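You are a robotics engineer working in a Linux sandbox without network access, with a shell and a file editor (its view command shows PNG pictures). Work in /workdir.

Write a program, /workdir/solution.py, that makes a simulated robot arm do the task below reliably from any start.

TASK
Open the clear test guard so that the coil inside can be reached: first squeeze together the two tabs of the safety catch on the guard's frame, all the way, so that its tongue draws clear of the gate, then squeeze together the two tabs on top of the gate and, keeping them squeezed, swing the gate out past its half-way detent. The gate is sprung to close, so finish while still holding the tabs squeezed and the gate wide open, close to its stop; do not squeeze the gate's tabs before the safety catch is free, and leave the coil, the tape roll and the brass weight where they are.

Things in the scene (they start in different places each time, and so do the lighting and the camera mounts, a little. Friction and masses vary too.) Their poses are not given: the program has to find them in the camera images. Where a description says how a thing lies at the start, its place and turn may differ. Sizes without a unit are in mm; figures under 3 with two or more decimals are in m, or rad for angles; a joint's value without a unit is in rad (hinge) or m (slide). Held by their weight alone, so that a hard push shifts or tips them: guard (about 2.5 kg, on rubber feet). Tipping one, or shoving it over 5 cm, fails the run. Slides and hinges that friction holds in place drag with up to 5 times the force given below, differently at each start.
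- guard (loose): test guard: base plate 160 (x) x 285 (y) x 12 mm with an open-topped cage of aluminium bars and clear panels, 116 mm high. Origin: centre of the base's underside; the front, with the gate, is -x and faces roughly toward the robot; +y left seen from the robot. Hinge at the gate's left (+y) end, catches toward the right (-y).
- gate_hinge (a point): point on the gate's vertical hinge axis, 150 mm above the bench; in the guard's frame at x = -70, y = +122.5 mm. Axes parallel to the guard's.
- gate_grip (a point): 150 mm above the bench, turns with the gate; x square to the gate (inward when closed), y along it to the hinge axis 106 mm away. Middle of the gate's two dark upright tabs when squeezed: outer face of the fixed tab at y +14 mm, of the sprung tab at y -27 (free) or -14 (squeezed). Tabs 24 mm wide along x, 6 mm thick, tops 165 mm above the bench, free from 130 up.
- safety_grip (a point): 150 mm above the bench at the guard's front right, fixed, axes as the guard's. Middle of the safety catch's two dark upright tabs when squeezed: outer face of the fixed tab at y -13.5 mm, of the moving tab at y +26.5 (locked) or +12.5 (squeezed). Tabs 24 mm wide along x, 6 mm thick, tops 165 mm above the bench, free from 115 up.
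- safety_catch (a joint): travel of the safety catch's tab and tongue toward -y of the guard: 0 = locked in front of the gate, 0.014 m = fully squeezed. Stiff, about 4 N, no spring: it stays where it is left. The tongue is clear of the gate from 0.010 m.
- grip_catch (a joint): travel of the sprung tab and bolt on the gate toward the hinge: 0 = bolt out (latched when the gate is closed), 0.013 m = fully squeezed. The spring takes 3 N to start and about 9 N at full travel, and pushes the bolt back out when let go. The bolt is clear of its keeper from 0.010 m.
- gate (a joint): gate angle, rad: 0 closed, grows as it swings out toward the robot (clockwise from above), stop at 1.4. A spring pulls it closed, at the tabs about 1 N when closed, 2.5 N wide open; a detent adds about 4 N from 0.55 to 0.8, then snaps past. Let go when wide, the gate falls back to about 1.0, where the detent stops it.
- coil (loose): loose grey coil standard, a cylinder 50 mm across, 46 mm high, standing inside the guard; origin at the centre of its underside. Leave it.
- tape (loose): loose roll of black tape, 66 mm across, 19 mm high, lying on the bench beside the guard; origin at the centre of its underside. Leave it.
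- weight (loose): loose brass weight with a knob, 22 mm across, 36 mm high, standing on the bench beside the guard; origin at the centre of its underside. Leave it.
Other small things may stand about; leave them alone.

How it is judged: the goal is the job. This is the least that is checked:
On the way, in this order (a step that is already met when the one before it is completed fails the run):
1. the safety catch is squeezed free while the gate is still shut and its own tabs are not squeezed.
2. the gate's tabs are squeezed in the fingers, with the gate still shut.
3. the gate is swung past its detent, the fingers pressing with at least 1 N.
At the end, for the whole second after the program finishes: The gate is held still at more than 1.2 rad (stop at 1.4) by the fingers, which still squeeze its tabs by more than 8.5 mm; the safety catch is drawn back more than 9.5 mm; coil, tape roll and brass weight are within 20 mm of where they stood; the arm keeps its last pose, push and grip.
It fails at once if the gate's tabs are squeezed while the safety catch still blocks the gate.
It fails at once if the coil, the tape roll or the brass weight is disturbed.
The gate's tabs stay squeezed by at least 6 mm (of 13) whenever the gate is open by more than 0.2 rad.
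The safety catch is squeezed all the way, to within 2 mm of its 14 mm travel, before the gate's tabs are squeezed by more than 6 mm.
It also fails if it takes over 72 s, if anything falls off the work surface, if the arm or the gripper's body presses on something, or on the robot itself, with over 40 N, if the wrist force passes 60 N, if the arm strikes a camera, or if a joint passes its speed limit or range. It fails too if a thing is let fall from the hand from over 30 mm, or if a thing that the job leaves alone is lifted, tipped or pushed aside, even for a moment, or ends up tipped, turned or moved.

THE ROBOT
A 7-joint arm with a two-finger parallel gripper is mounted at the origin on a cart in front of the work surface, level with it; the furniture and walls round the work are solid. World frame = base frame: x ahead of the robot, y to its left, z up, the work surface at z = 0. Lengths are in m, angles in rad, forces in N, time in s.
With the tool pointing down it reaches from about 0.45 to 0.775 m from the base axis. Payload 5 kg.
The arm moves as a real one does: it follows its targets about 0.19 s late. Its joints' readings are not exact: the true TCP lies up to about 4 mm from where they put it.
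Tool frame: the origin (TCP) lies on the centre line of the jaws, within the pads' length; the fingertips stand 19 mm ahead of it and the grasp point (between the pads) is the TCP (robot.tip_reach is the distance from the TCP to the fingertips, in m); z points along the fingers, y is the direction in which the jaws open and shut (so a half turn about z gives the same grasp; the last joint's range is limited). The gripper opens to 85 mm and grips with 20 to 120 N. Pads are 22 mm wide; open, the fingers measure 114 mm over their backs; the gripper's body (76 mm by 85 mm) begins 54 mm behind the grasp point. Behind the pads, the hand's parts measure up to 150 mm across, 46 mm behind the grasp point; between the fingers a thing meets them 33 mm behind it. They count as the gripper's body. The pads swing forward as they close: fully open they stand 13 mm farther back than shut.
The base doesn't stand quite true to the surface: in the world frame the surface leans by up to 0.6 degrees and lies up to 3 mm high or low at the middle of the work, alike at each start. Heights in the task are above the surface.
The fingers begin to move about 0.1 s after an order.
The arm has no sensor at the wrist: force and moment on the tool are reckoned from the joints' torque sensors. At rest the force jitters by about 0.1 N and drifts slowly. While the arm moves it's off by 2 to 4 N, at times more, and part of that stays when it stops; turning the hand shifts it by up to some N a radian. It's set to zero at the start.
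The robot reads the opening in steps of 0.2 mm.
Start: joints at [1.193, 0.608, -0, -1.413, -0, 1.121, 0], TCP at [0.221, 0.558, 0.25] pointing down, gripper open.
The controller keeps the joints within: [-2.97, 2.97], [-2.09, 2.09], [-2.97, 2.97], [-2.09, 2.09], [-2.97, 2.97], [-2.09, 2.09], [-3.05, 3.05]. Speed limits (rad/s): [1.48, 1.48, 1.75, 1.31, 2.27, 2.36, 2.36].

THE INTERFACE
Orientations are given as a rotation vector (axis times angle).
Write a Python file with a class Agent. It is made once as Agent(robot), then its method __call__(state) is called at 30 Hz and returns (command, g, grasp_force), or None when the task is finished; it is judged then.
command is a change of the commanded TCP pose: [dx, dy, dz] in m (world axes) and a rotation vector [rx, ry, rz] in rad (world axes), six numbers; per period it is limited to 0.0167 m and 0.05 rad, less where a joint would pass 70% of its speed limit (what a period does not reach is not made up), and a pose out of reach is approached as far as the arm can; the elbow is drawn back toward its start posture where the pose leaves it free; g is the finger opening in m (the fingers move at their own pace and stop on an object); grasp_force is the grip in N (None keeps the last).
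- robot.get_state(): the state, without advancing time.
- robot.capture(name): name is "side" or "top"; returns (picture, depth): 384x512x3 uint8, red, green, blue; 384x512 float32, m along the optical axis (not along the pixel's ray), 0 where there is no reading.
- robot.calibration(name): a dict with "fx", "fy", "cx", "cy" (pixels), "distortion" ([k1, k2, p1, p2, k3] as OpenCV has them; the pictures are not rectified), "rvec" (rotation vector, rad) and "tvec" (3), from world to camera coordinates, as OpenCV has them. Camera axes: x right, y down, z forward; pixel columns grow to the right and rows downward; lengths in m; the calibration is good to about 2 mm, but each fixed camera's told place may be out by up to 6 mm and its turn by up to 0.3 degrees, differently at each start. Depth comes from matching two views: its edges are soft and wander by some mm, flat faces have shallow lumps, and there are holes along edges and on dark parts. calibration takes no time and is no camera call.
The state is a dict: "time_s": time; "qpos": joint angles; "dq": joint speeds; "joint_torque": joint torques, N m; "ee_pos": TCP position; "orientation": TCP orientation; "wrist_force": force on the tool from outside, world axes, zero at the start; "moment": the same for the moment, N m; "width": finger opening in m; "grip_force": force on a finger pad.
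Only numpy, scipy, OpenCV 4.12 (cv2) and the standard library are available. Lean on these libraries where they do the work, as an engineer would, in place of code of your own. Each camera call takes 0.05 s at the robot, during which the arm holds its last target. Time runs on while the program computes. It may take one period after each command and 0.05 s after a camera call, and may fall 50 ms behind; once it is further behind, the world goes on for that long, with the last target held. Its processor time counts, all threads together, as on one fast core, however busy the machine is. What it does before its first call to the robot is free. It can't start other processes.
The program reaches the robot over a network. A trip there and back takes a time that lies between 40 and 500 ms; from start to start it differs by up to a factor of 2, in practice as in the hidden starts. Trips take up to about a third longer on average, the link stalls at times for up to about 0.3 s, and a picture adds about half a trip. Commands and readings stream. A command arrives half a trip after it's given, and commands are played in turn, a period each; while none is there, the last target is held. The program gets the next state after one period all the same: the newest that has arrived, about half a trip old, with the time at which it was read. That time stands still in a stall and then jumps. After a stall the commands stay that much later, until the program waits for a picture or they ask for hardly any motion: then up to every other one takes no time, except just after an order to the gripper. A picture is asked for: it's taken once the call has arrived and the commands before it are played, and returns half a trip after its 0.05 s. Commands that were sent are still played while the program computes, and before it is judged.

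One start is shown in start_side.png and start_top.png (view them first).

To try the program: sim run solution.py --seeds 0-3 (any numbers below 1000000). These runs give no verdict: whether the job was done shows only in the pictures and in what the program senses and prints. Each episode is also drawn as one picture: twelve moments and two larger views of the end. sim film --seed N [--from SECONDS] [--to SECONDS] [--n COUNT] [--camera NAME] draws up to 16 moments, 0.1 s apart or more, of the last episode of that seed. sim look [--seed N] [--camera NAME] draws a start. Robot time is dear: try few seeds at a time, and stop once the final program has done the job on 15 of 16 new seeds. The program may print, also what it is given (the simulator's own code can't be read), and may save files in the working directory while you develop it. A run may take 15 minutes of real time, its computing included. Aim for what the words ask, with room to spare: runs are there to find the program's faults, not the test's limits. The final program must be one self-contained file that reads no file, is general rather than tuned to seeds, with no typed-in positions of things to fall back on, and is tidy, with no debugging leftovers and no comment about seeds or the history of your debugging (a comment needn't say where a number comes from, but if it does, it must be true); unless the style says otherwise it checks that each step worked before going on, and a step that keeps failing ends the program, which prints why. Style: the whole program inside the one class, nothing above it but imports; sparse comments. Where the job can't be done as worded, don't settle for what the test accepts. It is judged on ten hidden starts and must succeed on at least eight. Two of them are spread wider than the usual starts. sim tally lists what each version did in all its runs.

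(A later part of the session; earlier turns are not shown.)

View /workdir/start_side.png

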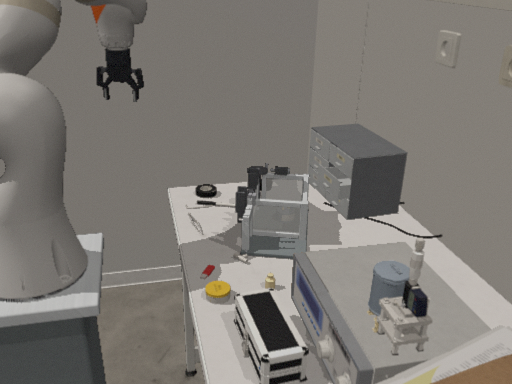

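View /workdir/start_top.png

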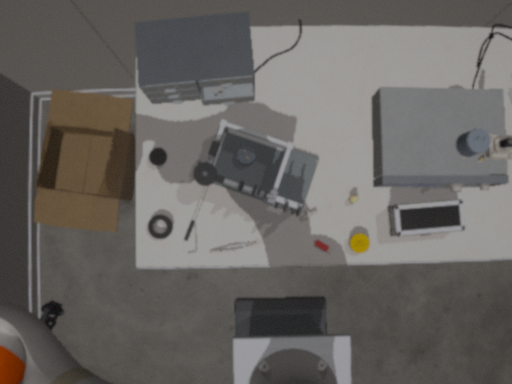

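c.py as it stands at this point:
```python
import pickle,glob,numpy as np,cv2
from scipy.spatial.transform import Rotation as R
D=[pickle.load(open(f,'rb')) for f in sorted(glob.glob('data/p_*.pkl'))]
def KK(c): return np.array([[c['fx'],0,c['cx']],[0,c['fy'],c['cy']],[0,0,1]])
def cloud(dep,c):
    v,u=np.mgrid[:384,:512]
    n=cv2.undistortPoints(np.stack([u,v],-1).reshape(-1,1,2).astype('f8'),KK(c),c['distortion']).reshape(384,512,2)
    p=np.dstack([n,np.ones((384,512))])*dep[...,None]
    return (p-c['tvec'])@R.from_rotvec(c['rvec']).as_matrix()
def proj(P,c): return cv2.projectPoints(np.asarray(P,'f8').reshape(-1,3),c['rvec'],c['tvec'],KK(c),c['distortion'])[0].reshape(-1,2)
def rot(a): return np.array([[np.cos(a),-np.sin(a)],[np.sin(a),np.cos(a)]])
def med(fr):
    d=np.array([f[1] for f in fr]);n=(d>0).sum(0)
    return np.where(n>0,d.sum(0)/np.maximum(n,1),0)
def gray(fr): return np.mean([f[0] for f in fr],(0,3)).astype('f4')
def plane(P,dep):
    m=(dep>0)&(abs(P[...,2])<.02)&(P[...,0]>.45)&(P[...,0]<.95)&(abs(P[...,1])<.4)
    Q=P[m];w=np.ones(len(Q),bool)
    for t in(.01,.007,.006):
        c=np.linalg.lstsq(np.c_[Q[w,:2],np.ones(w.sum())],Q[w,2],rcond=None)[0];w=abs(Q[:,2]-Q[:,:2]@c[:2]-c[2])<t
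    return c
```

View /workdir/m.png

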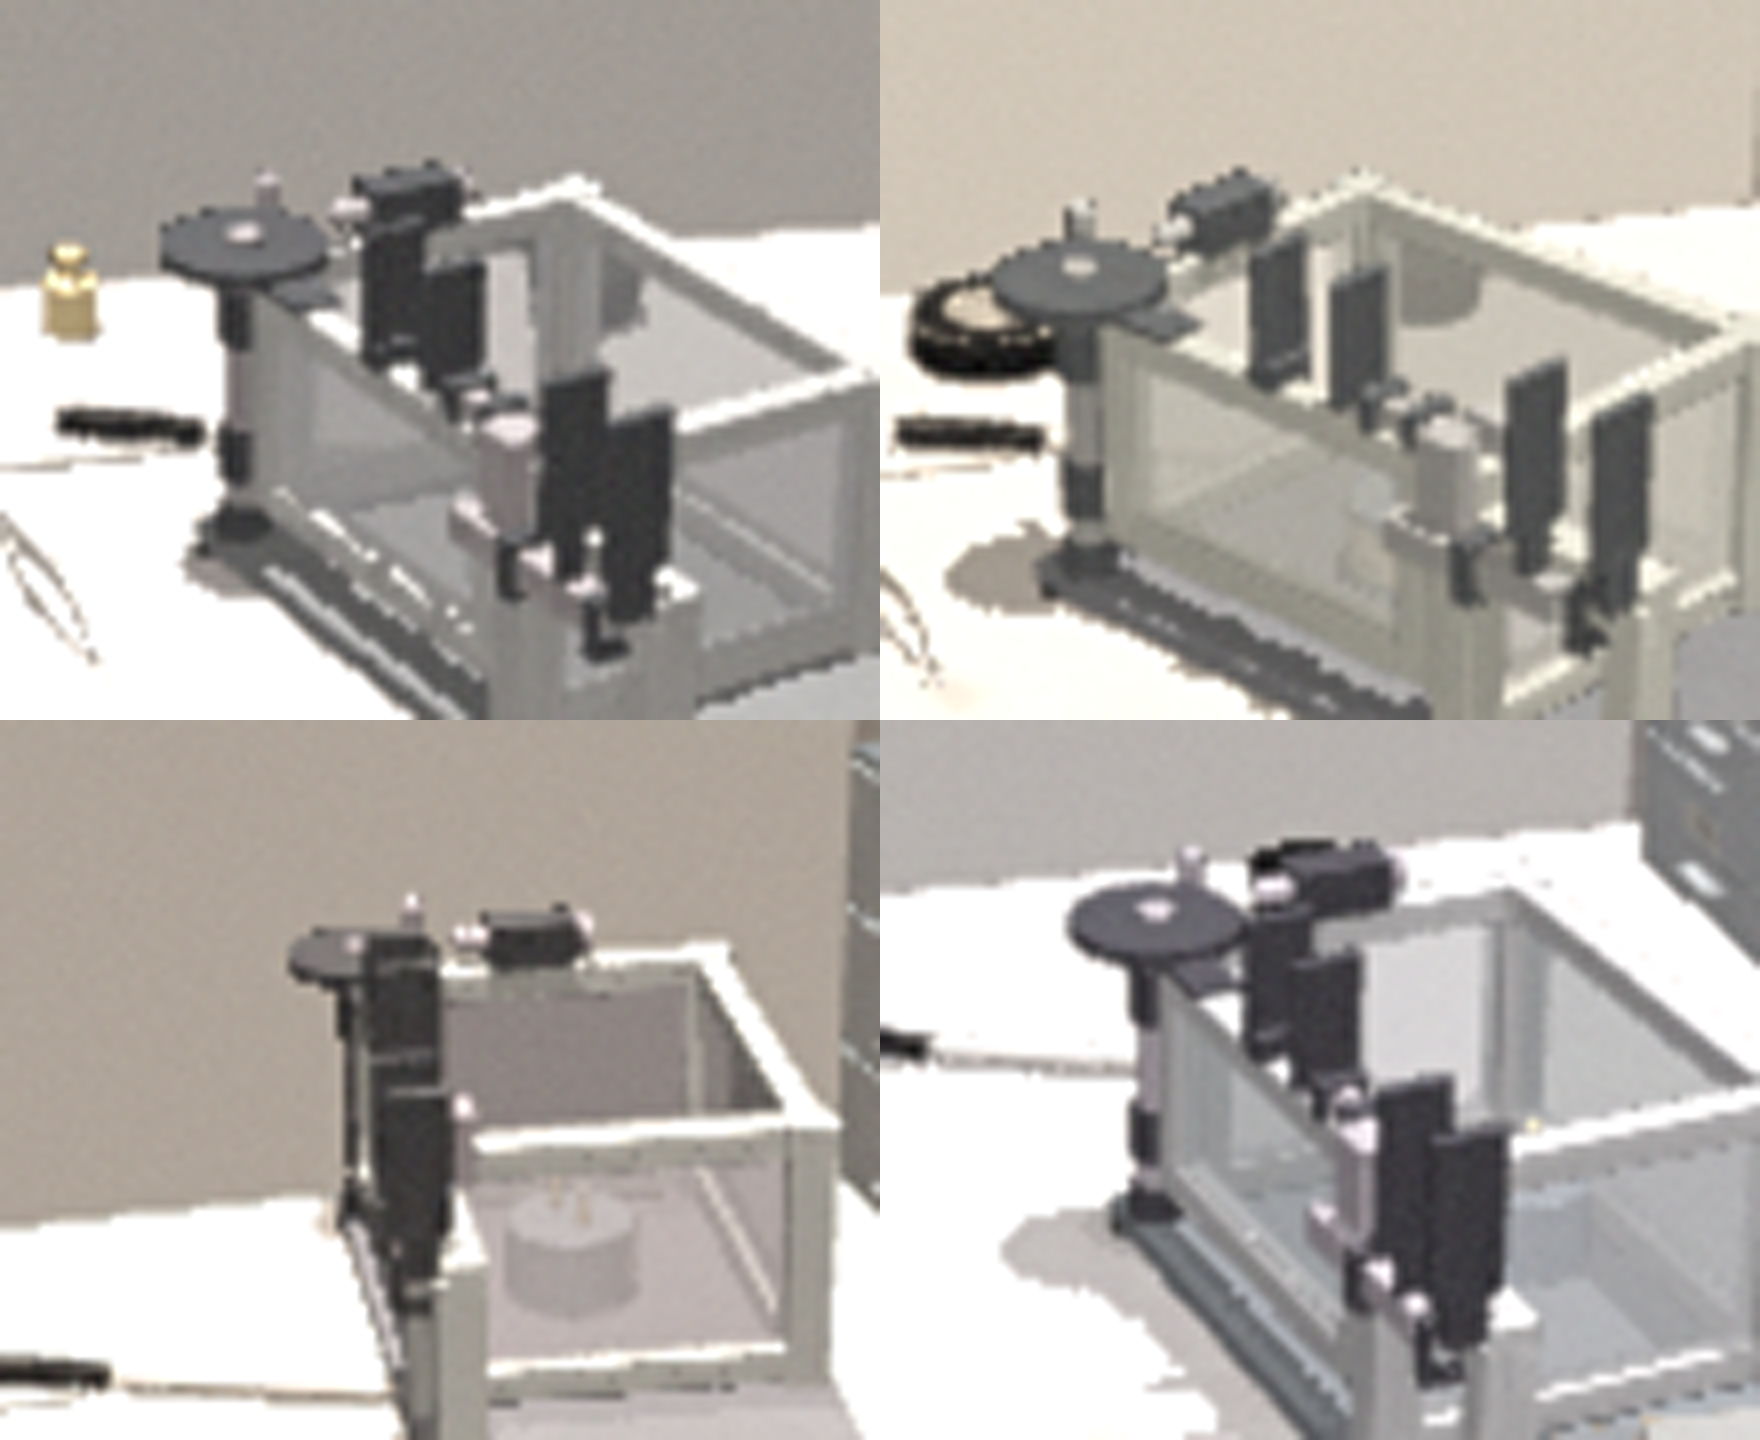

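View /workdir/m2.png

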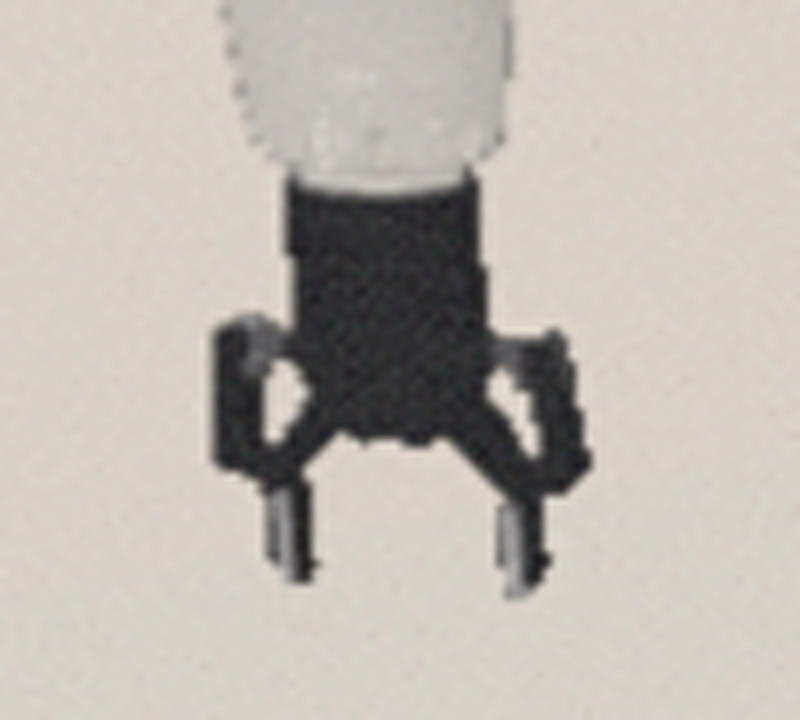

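```bash
cd /workdir; cat > fit.py <<'E'
from c import *
from scipy.optimize import minimize
from scipy.ndimage import map_coordinates
import itertools
poses=pickle.load(open('data/poses.pkl','rb'))
def box(x,y,z): return np.array(list(itertools.product(x,y,z)))/1000
def cyl(x,y,r,z):
    a=np.linspace(0,2*np.pi,24,endpoint=False)
    return np.array([(x+r*np.cos(t),y+r*np.sin(t),h) for t in a for h in z])/1000
names=dict(R=28,zd=135,sx=-80,sy=-115.5,bx0=-19,bx1=15,by=122.5,bw=8,bz=141,ry=-52.5,rw=6,kx=70,gw=6)
def model(m):
    dark=[cyl(-70,122.5,m['R'],(m['zd']-6,m['zd'])),box((-82,-58),(24.5,30.5),(125,165)),box((-82,-58),(-10.5,-4.5),(125,165)),
      box((m['sx']-12,m['sx']+12),(m['sy']+20.5,m['sy']+26.5),(115,165)),box((m['sx']-12,m['sx']+12),(m['sy']-13.5,m['sy']-7.5),(115,165)),
      box((m['bx0'],m['bx1']),(m['by']-m['bw'],m['by']+m['bw']),(m['bz']-16,m['bz']))]
    light=[box((-50,60),(m['ry']-m['rw'],m['ry']+m['rw']),(116,)),box((m['kx']-m['rw'],m['kx']+m['rw']),(-40,110),(116,)),box((-70-m['gw'],-70+m['gw']),(33,72),(116,)),cyl(-70,122.5,5,(m['zd']+1,))]
    return dark,light
def place(V,p): return np.c_[V[:,:2]@rot(p[3]).T,V[:,2]]+p[:3]
def outline(dark,light,p,c,fixed=None):
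    hulls=[];P=[];N=[];I=[]
    for V in dark+light:
        uv=proj(place(V,p),c).astype('f4');i=cv2.convexHull(uv,returnPoints=False)[:,0];hulls.append((i,uv[i]))
    for k,(ix,uv) in enumerate(hulls):
        V=(dark+light)[k][ix]
        for i in range(len(V)):
            j=(i+1)%len(V);e=uv[j]-uv[i];L=np.hypot(*e);n=int(round(L*1.5))
            for t in (np.arange(n)+.5)/max(n,1):
                q=uv[i]+t*e
                if k<len(dark) and any(cv2.pointPolygonTest(h[1],tuple(map(float,q)),True)>-1 for o,h in enumerate(hulls[:len(dark)]) if o!=k): continue
                I.append((k,ix[i],ix[j],t));N.append(np.array([e[1],-e[0]])/L*(1 if k<len(dark) else -1))
    return I,np.array(N)
def pts(I,B): return np.array([B[k][i]*(1-t)+B[k][j]*t for k,i,j,t in I])
def score(g,uv,N):
    f=lambda q:map_coordinates(g,q.T[::-1],order=1,mode='nearest')
    return np.tanh((f(uv+.7*N)-f(uv-.7*N))/40).mean()
def prep(fr): 
    g=gray(fr);return cv2.GaussianBlur(g,(0,0),.6)*130/np.percentile(g,80)
def fitpose(g,c,P,N,p,A,grid):
    f=lambda x:-score(g,proj(place(P,p+x@A),c),N)
    x=min(grid,key=f)
    r=minimize(f,x,method='Nelder-Mead',options=dict(initial_simplex=np.vstack([x,x+np.eye(len(x))]),xatol=.05,fatol=1e-4))
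    return p+r.x@A,-r.fun
if __name__=='__main__':
  m=dict(names);S=[]
  for d,(p,pl) in zip(D,poses):
    p=np.array([p[0],p[1],pl@[p[0],p[1],1],p[2]]);S.append(dict(top=p,side=p.copy(),gt=prep(d['top']),gs=prep(d['side'])))
  for it in range(4):
    dark,light=model(m);T=[]
    for d,s in zip(D,S):
        c=d['top_cal'];I,N=outline(dark,light,s['top'],c)
        gr=[np.array(x,float) for x in itertools.product(range(-8,9,2),range(-8,9,2),range(-6,7,2))] if it==0 else [np.zeros(3)]
        s['top'],a=fitpose(s['gt'],c,pts(I,dark+light),N,s['top'],np.array([[.001,0,0,0],[0,.001,0,0],[0,0,0,.007]]),gr);T.append((I,N,s['gt'],c,s['top']))
        c=d['side_cal'];I,N=outline(dark,[],s['top'],c);Rm=R.from_rotvec(c['rvec']).as_matrix()
        gr=[np.array(x,float) for x in itertools.product(range(-24,25,2),range(-24,25,2))]
        s['side'],b=fitpose(s['gs'],c,pts(I,dark),N,s['top'],np.c_[Rm[:2]*.001,[0,0]],gr);T.append((I,N,s['gs'],c,s['side']))
        if it in(0,3):print(s['top'].round(4),round(a,3),(Rm@(s['side']-s['top'])[:3]*1000).round(1),round(b,3))
    for k in m:
        def f(v):
            B=sum(model({**m,k:v}),[]);return sum(score(g,proj(place(pts(I,B),p),c),N) for I,N,g,c,p in T)
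        m[k]=max(m[k]+np.arange(-2.5,2.6,.25),key=f)
    print({k:float(v) for k,v in m.items()})
  out=[]
  for I,N,g,c,p in T:
    uv=proj(place(pts(I,sum(model(m),[])),p),c);u=proj(place(np.array([[-.03,0,.13]]),p),c)[0].astype(int)-[70,50]
    im=cv2.cvtColor(cv2.resize(np.clip(g[u[1]:u[1]+100,u[0]:u[0]+140]*1.5,0,255).astype('u1'),None,fx=4,fy=4,interpolation=cv2.INTER_CUBIC),cv2.COLOR_GRAY2BGR)
    for q in (uv-u+.5)*4: 
        if 0<=q[0]<559 and 0<=q[1]<399: im[int(q[1]),int(q[0])]=(0,0,255)
    out.append(im)
  cv2.imwrite('m.png',np.vstack([np.hstack(out[i:i+4]) for i in(0,4,8,12)]))
E
time python3 fit.py
```

View /workdir/m.png

```text
[0.5731 0.0678 0.0007 0.334 ] 0.394 [ 2.2 15.5  0. ] 0.345
[ 0.6758 -0.0043  0.0009  0.0633] 0.365 [-3.1  8.3  0. ] 0.419
[ 0.5838  0.0829 -0.0046  0.5361] 0.315 [11.1  7.2  0. ] 0.446
[ 6.375e-01  5.330e-02 -3.000e-04  8.460e-02] 0.317 [-3.6  5.7 -0. ] 0.448
[ 0.6594  0.1079 -0.0052  0.1542] 0.35 [ 5.1  3.  -0. ] 0.36
[ 0.6467  0.239  -0.0021 -0.1107] 0.359 [-2.3  5.9  0. ] 0.432
[ 0.6093 -0.0085  0.0008  0.1653] 0.342 [3.  7.8 0. ] 0.396
[ 0.6153  0.0298 -0.0024 -0.0724] 0.404 [-5.4  8.1  0. ] 0.387
{'R': 29.5, 'zd': 133.5, 'sx': -80.25, 'sy': -115.25, 'bx0': -19.75, 'bx1': 13.25, 'by': 122.25, 'bw': 9.0, 'bz': 139.75, 'ry': -53.25, 'rw': 5.5, 'kx': 69.0, 'gw': 5.0}
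{'R': 29.75, 'zd': 131.25, 'sx': -80.5, 'sy': -115.0, 'bx0': -19.75, 'bx1': 13.25, 'by': 122.75, 'bw': 9.5, 'bz': 139.75, 'ry': -53.75, 'rw': 5.25, 'kx': 68.5, 'gw': 5.0}
{'R': 29.75, 'zd': 129.75, 'sx': -80.75, 'sy': -115.0, 'bx0': -20.0, 'bx1': 13.0, 'by': 122.25, 'bw': 10.25, 'bz': 139.25, 'ry': -54.0, 'rw': 5.0, 'kx': 68.0, 'gw': 5.0}
[0.5737 0.0687 0.0007 0.3412] 0.439 [ 2.5 10.3  0. ] 0.462
[ 0.6769 -0.0035  0.0009  0.0691] 0.387 [-3.7  8.8  0. ] 0.503
[ 0.5838  0.0842 -0.0046  0.5424] 0.337 [11.1  8.9 -0. ] 0.522
[ 6.386e-01  5.380e-02 -3.000e-04  9.070e-02] 0.339 [-4.  2.  0.] 0.586
[ 0.6604  0.1083 -0.0052  0.1587] 0.36 [ 4.3  3.2 -0. ] 0.466
[ 0.6481  0.2397 -0.0021 -0.1065] 0.376 [-3.   1.5 -0. ] 0.467
[ 0.6102 -0.0076  0.0008  0.1704] 0.363 [2.6 3.2 0. ] 0.538
[ 0.6167  0.0305 -0.0024 -0.066 ] 0.432 [-6.2  3.7  0. ] 0.473
{'R': 29.75, 'zd': 129.0, 'sx': -81.0, 'sy': -115.0, 'bx0': -20.0, 'bx1': 12.75, 'by': 121.75, 'bw': 10.5, 'bz': 138.5, 'ry': -54.0, 'rw': 5.0, 'kx': 67.75, 'gw': 5.25}

real	0m28.750s
user	0m29.108s
sys	0m0.162s
```

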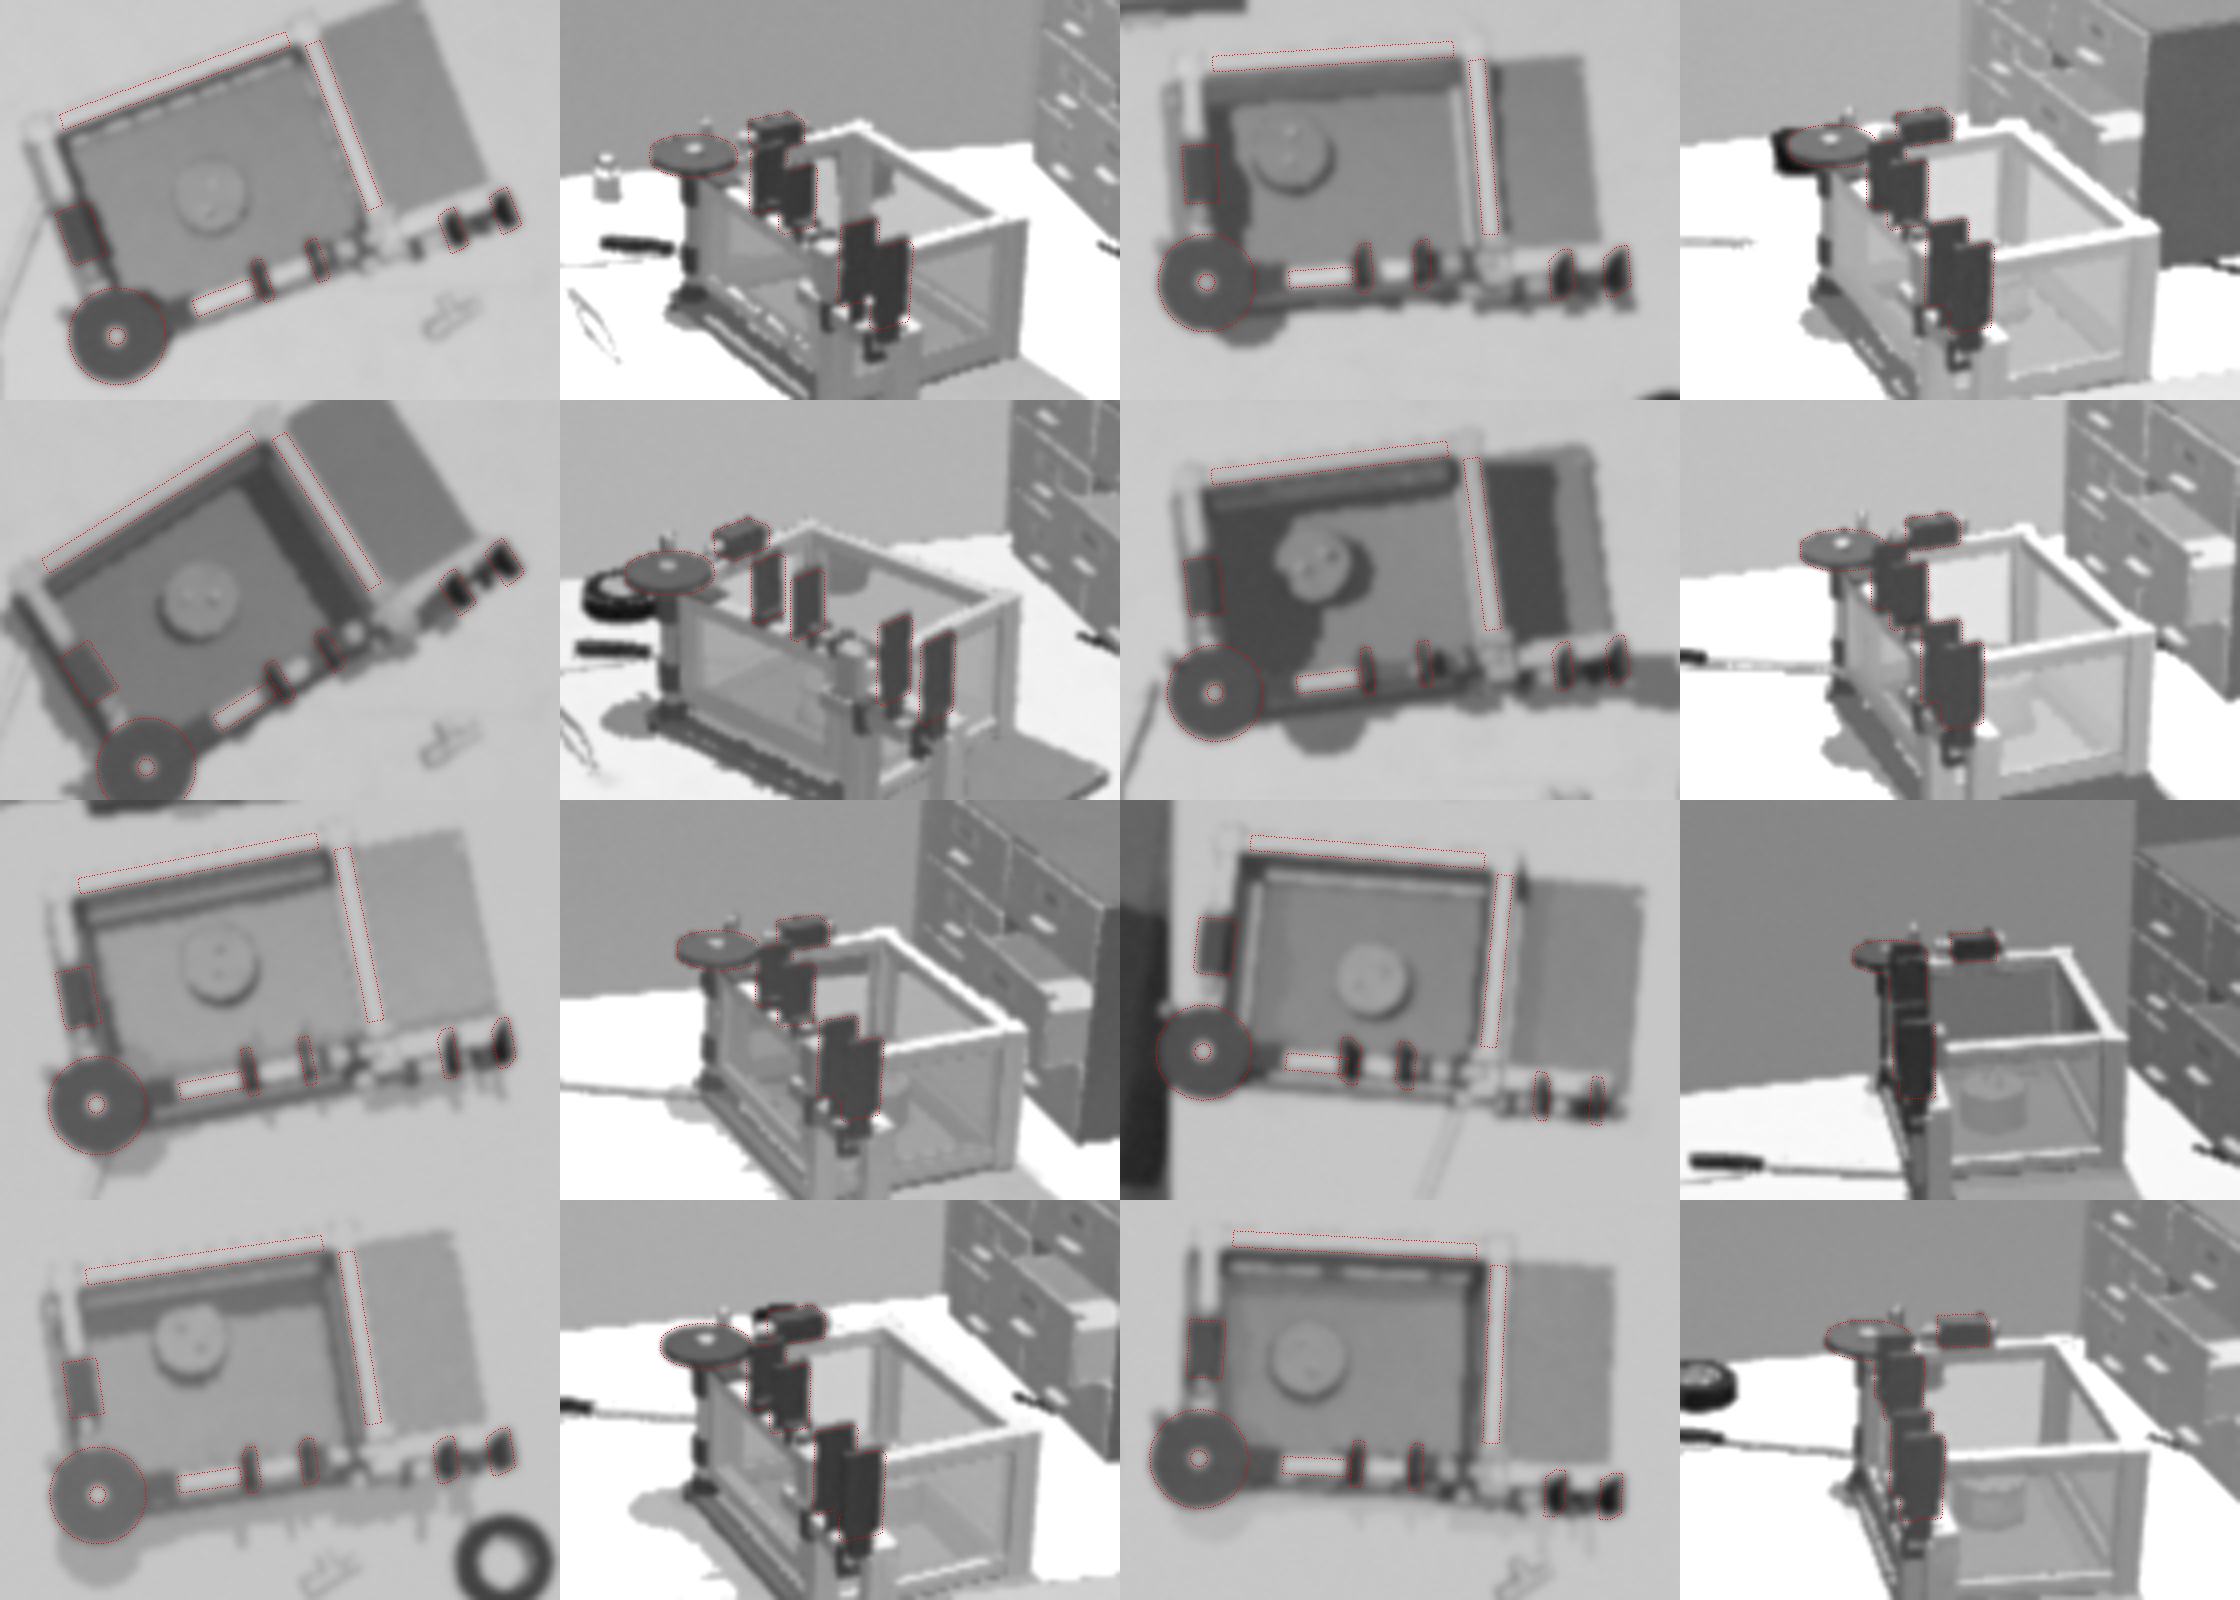

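```bash
cd /workdir; python3 - <<'E'
s=open('fit.py').read()
s=s.replace("names=dict(R=28,zd=135,sx=-80,sy=-115.5,bx0=-19,bx1=15,by=122.5,bw=8,bz=141,ry=-52.5,rw=6,kx=70,gw=6)","names=dict(R=30,zd=128,sx=-81.5,sy=-115,bx0=-20,bx1=13,by=122,bw=10,bz=138,ry=-54,rw=5,kx=67,gw=5,dt=6,bh=16)")
s=s.replace("m['zd']-6","m['zd']-m['dt']").replace("m['bz']-16","m['bz']-m['bh']").replace("range(4):\n    dark","range(9):\n    dark").replace("if it in(0,3):print(","if it in(8,):print(round((fitpose(s['gs'],c,pts(I,dark),N,s['side'],np.vstack([np.c_[Rm[:2]*.001,[0,0]],[0,0,0,.007]]),[np.zeros(3)])[0][3]-s['top'][3]),4),")
open('fit.py','w').write(s)
E
time python3 fit.py
```

```text
{'R': 30.0, 'zd': 128.0, 'sx': -81.5, 'sy': -115.25, 'bx0': -20.25, 'bx1': 12.75, 'by': 122.0, 'bw': 10.5, 'bz': 137.5, 'ry': -54.25, 'rw': 5.0, 'kx': 67.25, 'gw': 5.25, 'dt': 6.25, 'bh': 16.5}
{'R': 29.75, 'zd': 127.75, 'sx': -81.5, 'sy': -115.5, 'bx0': -20.25, 'bx1': 12.75, 'by': 122.25, 'bw': 10.25, 'bz': 137.25, 'ry': -54.25, 'rw': 5.0, 'kx': 67.25, 'gw': 5.25, 'dt': 6.25, 'bh': 16.75}
{'R': 29.75, 'zd': 127.5, 'sx': -81.5, 'sy': -115.5, 'bx0': -20.25, 'bx1': 12.75, 'by': 122.5, 'bw': 10.0, 'bz': 137.0, 'ry': -54.25, 'rw': 5.0, 'kx': 67.25, 'gw': 5.25, 'dt': 6.25, 'bh': 17.0}
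{'R': 29.75, 'zd': 127.5, 'sx': -81.5, 'sy': -115.75, 'bx0': -20.25, 'bx1': 13.0, 'by': 122.75, 'bw': 10.0, 'bz': 137.0, 'ry': -54.25, 'rw': 5.0, 'kx': 67.25, 'gw': 5.25, 'dt': 6.5, 'bh': 17.25}
{'R': 29.75, 'zd': 127.5, 'sx': -81.5, 'sy': -115.75, 'bx0': -20.25, 'bx1': 13.0, 'by': 122.75, 'bw': 9.75, 'bz': 137.0, 'ry': -54.25, 'rw': 5.0, 'kx': 67.25, 'gw': 5.25, 'dt': 6.5, 'bh': 17.25}
{'R': 29.75, 'zd': 127.5, 'sx': -81.5, 'sy': -115.75, 'bx0': -20.25, 'bx1': 13.0, 'by': 122.75, 'bw': 9.75, 'bz': 137.0, 'ry': -54.25, 'rw': 5.0, 'kx': 67.25, 'gw': 5.25, 'dt': 6.5, 'bh': 17.25}
{'R': 29.75, 'zd': 127.5, 'sx': -81.5, 'sy': -115.75, 'bx0': -20.25, 'bx1': 13.0, 'by': 122.75, 'bw': 9.75, 'bz': 137.0, 'ry': -54.25, 'rw': 5.0, 'kx': 67.25, 'gw': 5.25, 'dt': 6.5, 'bh': 17.25}
{'R': 29.75, 'zd': 127.5, 'sx': -81.5, 'sy': -115.75, 'bx0': -20.25, 'bx1': 13.0, 'by': 122.75, 'bw': 9.75, 'bz': 137.0, 'ry': -54.25, 'rw': 5.0, 'kx': 67.25, 'gw': 5.25, 'dt': 6.5, 'bh': 17.25}
-0.0019 [0.5741 0.0692 0.0007 0.3431] 0.44 [ 2.3  8.6 -0. ] 0.507
0.0 [ 0.6775 -0.0032  0.0009  0.0703] 0.392 [-3.8  7.7 -0. ] 0.517
0.0106 [ 0.5841  0.0847 -0.0046  0.5433] 0.342 [10.9  7.4 -0. ] 0.538
-0.0009 [ 6.391e-01  5.400e-02 -3.000e-04  9.210e-02] 0.344 [-4.4  0.5  0. ] 0.607
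0.0019 [ 0.6609  0.1087 -0.0052  0.1596] 0.368 [ 4.2  2.1 -0. ] 0.474
-0.0006 [ 0.6487  0.24   -0.0021 -0.1056] 0.382 [-3.1 -1.   0. ] 0.469
-0.0092 [ 0.6107 -0.0073  0.0008  0.1718] 0.366 [ 2.2  1.6 -0. ] 0.563
0.0011 [ 0.6171  0.0307 -0.0024 -0.0653] 0.435 [-6.3  2.3 -0. ] 0.488
{'R': 29.75, 'zd': 127.5, 'sx': -81.5, 'sy': -115.75, 'bx0': -20.25, 'bx1': 13.0, 'by': 122.75, 'bw': 9.75, 'bz': 137.0, 'ry': -54.25, 'rw': 5.0, 'kx': 67.25, 'gw': 5.25, 'dt': 6.5, 'bh': 17.25}

real	1m9.868s
user	1m10.291s
sys	0m0.132s
```

```bash
cd /workdir; cat > base.py <<'E'
import itertools

import cv2
import numpy as np
from scipy.ndimage import map_coordinates
from scipy.optimize import minimize
from scipy.spatial.transform import Rotation


class Base:
    RATE = 30
    HINGE = np.array([-0.070, 0.1225, 0.0])
    GATE = np.array([-0.070, 0.0165, 0.0])
    SAFETY = np.array([-0.0815, -0.1157, 0.0])

    def __init__(self, robot):
        self.robot = robot
        self.state = robot.get_state()
        self.pos = np.array(self.state["ee_pos"])
        self.rot = Rotation.from_rotvec(self.state["orientation"])
        self.opening, self.grip = 0.085, 20.0
        self.steps = self.job()

    def __call__(self, state):
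        self.state = state
        return next(self.steps, None)

    @staticmethod
    def box(xs, ys, zs):
        return np.array(list(itertools.product(xs, ys, zs))) / 1000

    @staticmethod
    def cylinder(x, y, radius, zs):
        turns = np.linspace(0, 2 * np.pi, 24, endpoint=False)
        return np.array([(x + radius * np.cos(a), y + radius * np.sin(a), z) for a in turns for z in zs]) / 1000

    @staticmethod
    def turn(yaw):
        return Rotation.from_rotvec([0, 0, yaw])

    def guard_parts(self):
        dark = [self.cylinder(-70, 122.5, 30, (121, 127.5)),
                self.box((-20, 13), (113, 132.5), (120, 137)),
                self.box((-82, -58), (24.5, 30.5), (125, 165)),
                self.box((-82, -58), (-10.5, -4.5), (125, 165)),
                self.box((-93.5, -69.5), (-95.2, -89.2), (115, 165)),
                self.box((-93.5, -69.5), (-129.2, -123.2), (115, 165))]
        light = [self.cylinder(-70, 122.5, 5, (128.5,)),
                 self.box((-50, 60), (-59.3, -49.3), (116,)),
                 self.box((62.3, 72.3), (-40, 110), (116,)),
                 self.box((-75.2, -64.8), (33, 72), (116,))]
        return dark, light

    def camera(self, name):
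        cal = self.robot.calibration(name)
        cal["K"] = np.array([[cal["fx"], 0, cal["cx"]], [0, cal["fy"], cal["cy"]], [0, 0, 1]])
        cal["R"] = Rotation.from_rotvec(cal["rvec"]).as_matrix()
        return cal

    @staticmethod
    def project(cam, points):
        return cv2.projectPoints(points, cam["rvec"], cam["tvec"], cam["K"], cam["distortion"])[0][:, 0]

    @staticmethod
    def shades(picture):
        grey = cv2.GaussianBlur(picture.astype(np.float32).mean(2), (0, 0), 0.6)
        return grey / np.percentile(grey, 80)

    def outline(self, cam, dark, light=()):
        """Points on the visible outlines of convex parts, with image normals from dark to light."""
        parts = [*dark, *light]
        pixels = [self.project(cam, part).astype(np.float32) for part in parts]
        orders = [cv2.convexHull(uv, returnPoints=False)[:, 0] for uv in pixels]
        hulls = [uv[order] for uv, order in zip(pixels, orders)][:len(dark)]
        points, normals = [], []
        for k, (part, uv, order) in enumerate(zip(parts, pixels, orders)):
            rivals = hulls[:k] + hulls[k + 1:] if k < len(dark) else []
            for a, b in zip(order, np.roll(order, -1)):
                edge = uv[b] - uv[a]
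                length = np.hypot(*edge)
                count = round(1.5 * length)
                for t in (np.arange(count) + 0.5) / max(count, 1):
                    if all(cv2.pointPolygonTest(h, (uv[a] + t * edge).tolist(), True) < -1 for h in rivals):
                        points.append(part[a] + t * (part[b] - part[a]))
                        normals.append(np.array([edge[1], -edge[0]]) / length * (1 if k < len(dark) else -1))
        return np.array(points), np.array(normals)

    def align(self, cam, image, points, normals, moved, spans):
        """Parameters x for which moved(points, x) lies best on the image's edges, and the contrast there."""
        base = self.project(cam, points)
        axes = np.eye(len(spans))
        slopes = np.stack([self.project(cam, moved(points, e)) - base for e in axes], -1)

        def cost(x):
            uv = base + slopes @ x
            bright, dim = (map_coordinates(image, (uv + s * normals).T[::-1], order=1, mode="nearest") for s in (0.7, -0.7))
            return -np.tanh((bright - dim) / 0.3).mean()

        start = min(map(np.array, itertools.product(*(np.arange(-s, s + 1, 2.0) for s in spans))), key=cost)
        best = minimize(cost, start, method="Nelder-Mead",
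                        options=dict(initial_simplex=np.vstack([start, start + axes]), xatol=0.05))
        return best.x, -best.fun

    def find_cage(self, cam, depth):
        rows, cols = np.nonzero(depth)
        rays = cv2.undistortPoints(np.c_[cols, rows].astype(float)[:, None], cam["K"], cam["distortion"])[:, 0]
        cloud = (np.c_[rays, np.ones(len(rays))] * depth[rows, cols, None] - cam["tvec"]) @ cam["R"]
        cell, half, corner = 0.004, 48, np.array([0.2, -0.6])
        cloud = cloud[(cloud[:, 0] > 0.35) & (cloud[:, 0] < 1.0) & (abs(cloud[:, 1]) < 0.6)]
        tall = cloud[(cloud[:, 2] > 0.085) & (cloud[:, 2] < 0.175)]
        grid = np.histogram2d(*((tall[:, :2] - corner) / cell + 0.5).T, bins=(np.arange(240), np.arange(320)))[0]
        grid = cv2.GaussianBlur((grid > 0).astype(np.float32), (0, 0), 1)
        bars = np.array([(-70, -130, 0), (-70, 122.5, 0), (67, 122.5, 0), (67, -54, 0), (-70, -54, 0)]) / 1000
        matches = []
        for yaw in np.arange(-1.3, 1.31, 0.04):
            stencil = np.zeros((2 * half + 1, 2 * half + 1), np.float32)
            line = (self.turn(yaw).apply(bars)[:, 1::-1] / cell + half) * 16
            cv2.polylines(stencil, [line.round().astype(np.int32)], False, 1, 3, shift=4)
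            _, match, _, (j, i) = cv2.minMaxLoc(cv2.matchTemplate(grid, cv2.GaussianBlur(stencil, (0, 0), 1), cv2.TM_CCOEFF_NORMED))
            matches.append((match, yaw, *(corner + cell * (np.array([i, j]) + half))))
        match, yaw, x, y = max(matches)
        bench = cloud[(abs(cloud[:, 2]) < 0.02) & (np.hypot(cloud[:, 0] - x, cloud[:, 1] - y) < 0.28)]
        return np.array([x, y, np.median(bench[:, 2])]), yaw, match

    def find_guard(self):
        cam = self.camera("top")
        picture, depth = self.robot.capture("top")
        origin, yaw, match = self.find_cage(cam, depth)
        image = self.shades(picture)
        for spans in ((10, 10, 6), (0, 0, 0)):
            dark, light = ([origin + self.turn(yaw).apply(p) for p in parts] for parts in self.guard_parts())
            x, contrast = self.align(cam, image, *self.outline(cam, dark, light),
                lambda p, x: origin + self.turn(0.007 * x[2]).apply(p - origin) + [x[0] / 1000, x[1] / 1000, 0], spans)
            origin, yaw = origin + [x[0] / 1000, x[1] / 1000, 0], yaw + 0.007 * x[2]
        print('guard', origin.round(4), round(yaw,4), match, contrast)
        return origin, yaw

    def side_shift(self, picture, parts):
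        cam = self.camera("side")
        x, contrast = self.align(cam, self.shades(picture), *self.outline(cam, parts),
                                 lambda p, x: p + x @ cam["R"][:2] / 1000, (26, 26))
        print('side', x.round(1), contrast)
        return x / 1000

    def command(self, pos=None, rot=None, opening=None):
        pos = self.pos if pos is None else pos
        rot = self.rot if rot is None else rot
        step = np.r_[pos - self.pos, (rot * self.rot.inv()).as_rotvec()]
        self.pos, self.rot = pos, rot
        self.opening = self.opening if opening is None else opening
        return step, self.opening, self.grip

    def ramp(self, seconds):
        return (1 - np.cos(np.linspace(0, np.pi, int(seconds * self.RATE) + 2)[1:])) / 2

    def move(self, pos, rot, seconds):
        p0, r0 = self.pos, self.rot
        swing = (rot * r0.inv()).as_rotvec()
        for s in self.ramp(seconds):
            yield self.command(p0 + s * (pos - p0), Rotation.from_rotvec(s * swing) * r0)

    def wait(self, seconds):
        for _ in range(round(seconds * self.RATE)):
            yield self.command()

    def hand(self, yaw, lean=0.0):
        return Rotation.from_euler("ZYX", [yaw, lean, np.pi])
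E
cat > tp.py <<'E'
from c import *
from base import Base
import time
class Rb:
    def __init__(s,d): s.d=d
    def get_state(s): return s.d['st']
    def calibration(s,n): return dict(s.d[n+'_cal'])
    def capture(s,n): return s.d[n][0]
class A(Base):
    def job(s): yield
for d in D:
    a=A(Rb(d));t=time.process_time();o,y=a.find_guard();t1=time.process_time()
    a.side_shift(d['side'][0][0],[o+a.turn(y).apply(p) for p in a.guard_parts()[0]]);print(t1-t,time.process_time()-t1)
E
python3 tp.py
cat base.py > e1.py; cat >> e1.py <<'E'

import pickle,time
class Agent(Base):
    def __call__(s,st):
        r=super().__call__(st)
        s.log.append((dict(st),s.pos.copy(),s.rot.as_rotvec(),s.opening,s.tag))
        if r is None: pickle.dump(dict(log=s.log,pics=s.pics,g=s.g,cal=s.robot.calibration('side')),open('data/e1_%d.pkl'%(time.time()*1000),'wb'))
        return r
    def job(s):
        s.log=[];s.pics=[];s.tag='go'
        o,yaw=s.find_guard();T=s.turn(yaw)
        sh=s.side_shift(s.robot.capture('side')[0],[o+T.apply(p) for p in s.guard_parts()[0]]);s.g=(o,yaw,sh)
        o=o+.5*sh[0]*s.camera('side')['R'][0];o[2]=0
        P=o+T.apply(s.SAFETY+[0,.0065,0])
        yield from s.move(P+[0,0,.22],s.hand(yaw),3.3)
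        yield from s.wait(1.2)
        s.pics.append((s.robot.capture('side'),s.robot.capture('top'),dict(s.state)))
        s.tag='down';s.opening=.07
        yield from s.move(P+[0,0,.16],s.hand(yaw),1.5)
        yield from s.wait(1.5)
        s.pics.append((s.robot.capture('side'),None,dict(s.state)))
        yield from s.wait(.5)
        F0=s.state['wrist_force'];s.tag='close'
        while s.opening>.03 and np.linalg.norm(s.state['wrist_force']-F0)<2:
            yield s.command(opening=s.opening-.004/30)
        s.tag='hold'
        yield from s.wait(1.5)
        sg=np.sign(T.inv().apply(s.state['wrist_force']-F0)[1])
        for k in range(3):
            s.tag='step%d'%k
            yield from s.move(s.pos+T.apply([0,sg*.0007,0]),s.rot,.3)
            yield from s.wait(1.2)
E
sim run e1.py --seeds 0-1
```

```text
guard [0.574  0.0692 0.0014] 0.3434 0.8274591565132141 0.448275089263916
side [2.3 9.2] 0.5141718983650208
0.48089123 0.0410685340000001
guard [5.513e-01 3.783e-01 4.000e-04] -0.5171 0.7888156771659851 0.04419602081179619
side [-19.9  -1.3] 0.004949680995196104
0.47913142799999986 0.036157046000000026
guard [ 0.584   0.0847 -0.0041] 0.5432 0.8011767268180847 0.34854623675346375
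side [11.   7.9] 0.544157087802887
0.464895407 0.04727381299999989
guard [ 6.391e-01  5.400e-02 -1.000e-04] 0.0924 0.7385092377662659 0.35064321756362915
side [-4.4  0.6] 0.6149005889892578
0.46902944300000016 0.04029528200000021
guard [ 0.6608  0.1087 -0.0045] 0.1601 0.7065873146057129 0.3749023377895355
side [4.3 2.8] 0.48464757204055786
0.4697604440000003 0.040170821999999884
guard [ 0.6486  0.24   -0.0019] -0.1055 0.7001262307167053 0.3889865279197693
side [-3.  -0.8] 0.47851303219795227
0.46709885500000015 0.031223087999999954
guard [ 0.5462  0.3925 -0.0006] -0.0539 0.9126430749893188 0.024022329598665237
side [ 16.5 -19. ] 0.007760136388242245
0.47123765399999984 0.029986816000000083
guard [ 0.6171  0.0307 -0.0021] -0.0651 0.7461719512939453 0.44261735677719116
side [-6.2  2.6] 0.4981060028076172
0.4677004579999995 0.03685358700000041
seed 0: ran (27.98 s, 0.17 s of it while the program computed)
  peaks (forces smoothed over 0.04 s; joint_speed as a share of its limit): {'wrist_N': 0.52, 'joint_speed': 0.2}
  printed:
    guard [5.513e-01 3.783e-01 4.000e-04] -0.5171 0.7888156771659851 0.04419602081179619
    side [-7.6  8.4] 0.005765750538557768
seed 1: ran (22.21 s, 0.23 s of it while the program computed)
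  peaks (forces smoothed over 0.04 s; joint_speed as a share of its limit): {'wrist_N': 10.78, 'joint_speed': 0.38}
  printed:
    guard [ 0.584   0.0847 -0.0041] 0.5432 0.8011767268180847 0.34854623675346375
    side [11.   7.9] 0.5465351343154907
seed 0 drawn, picture: /workdir/pics/film_10_0.png
seed 1 drawn, picture: /workdir/pics/film_10_1.png
2 run
```

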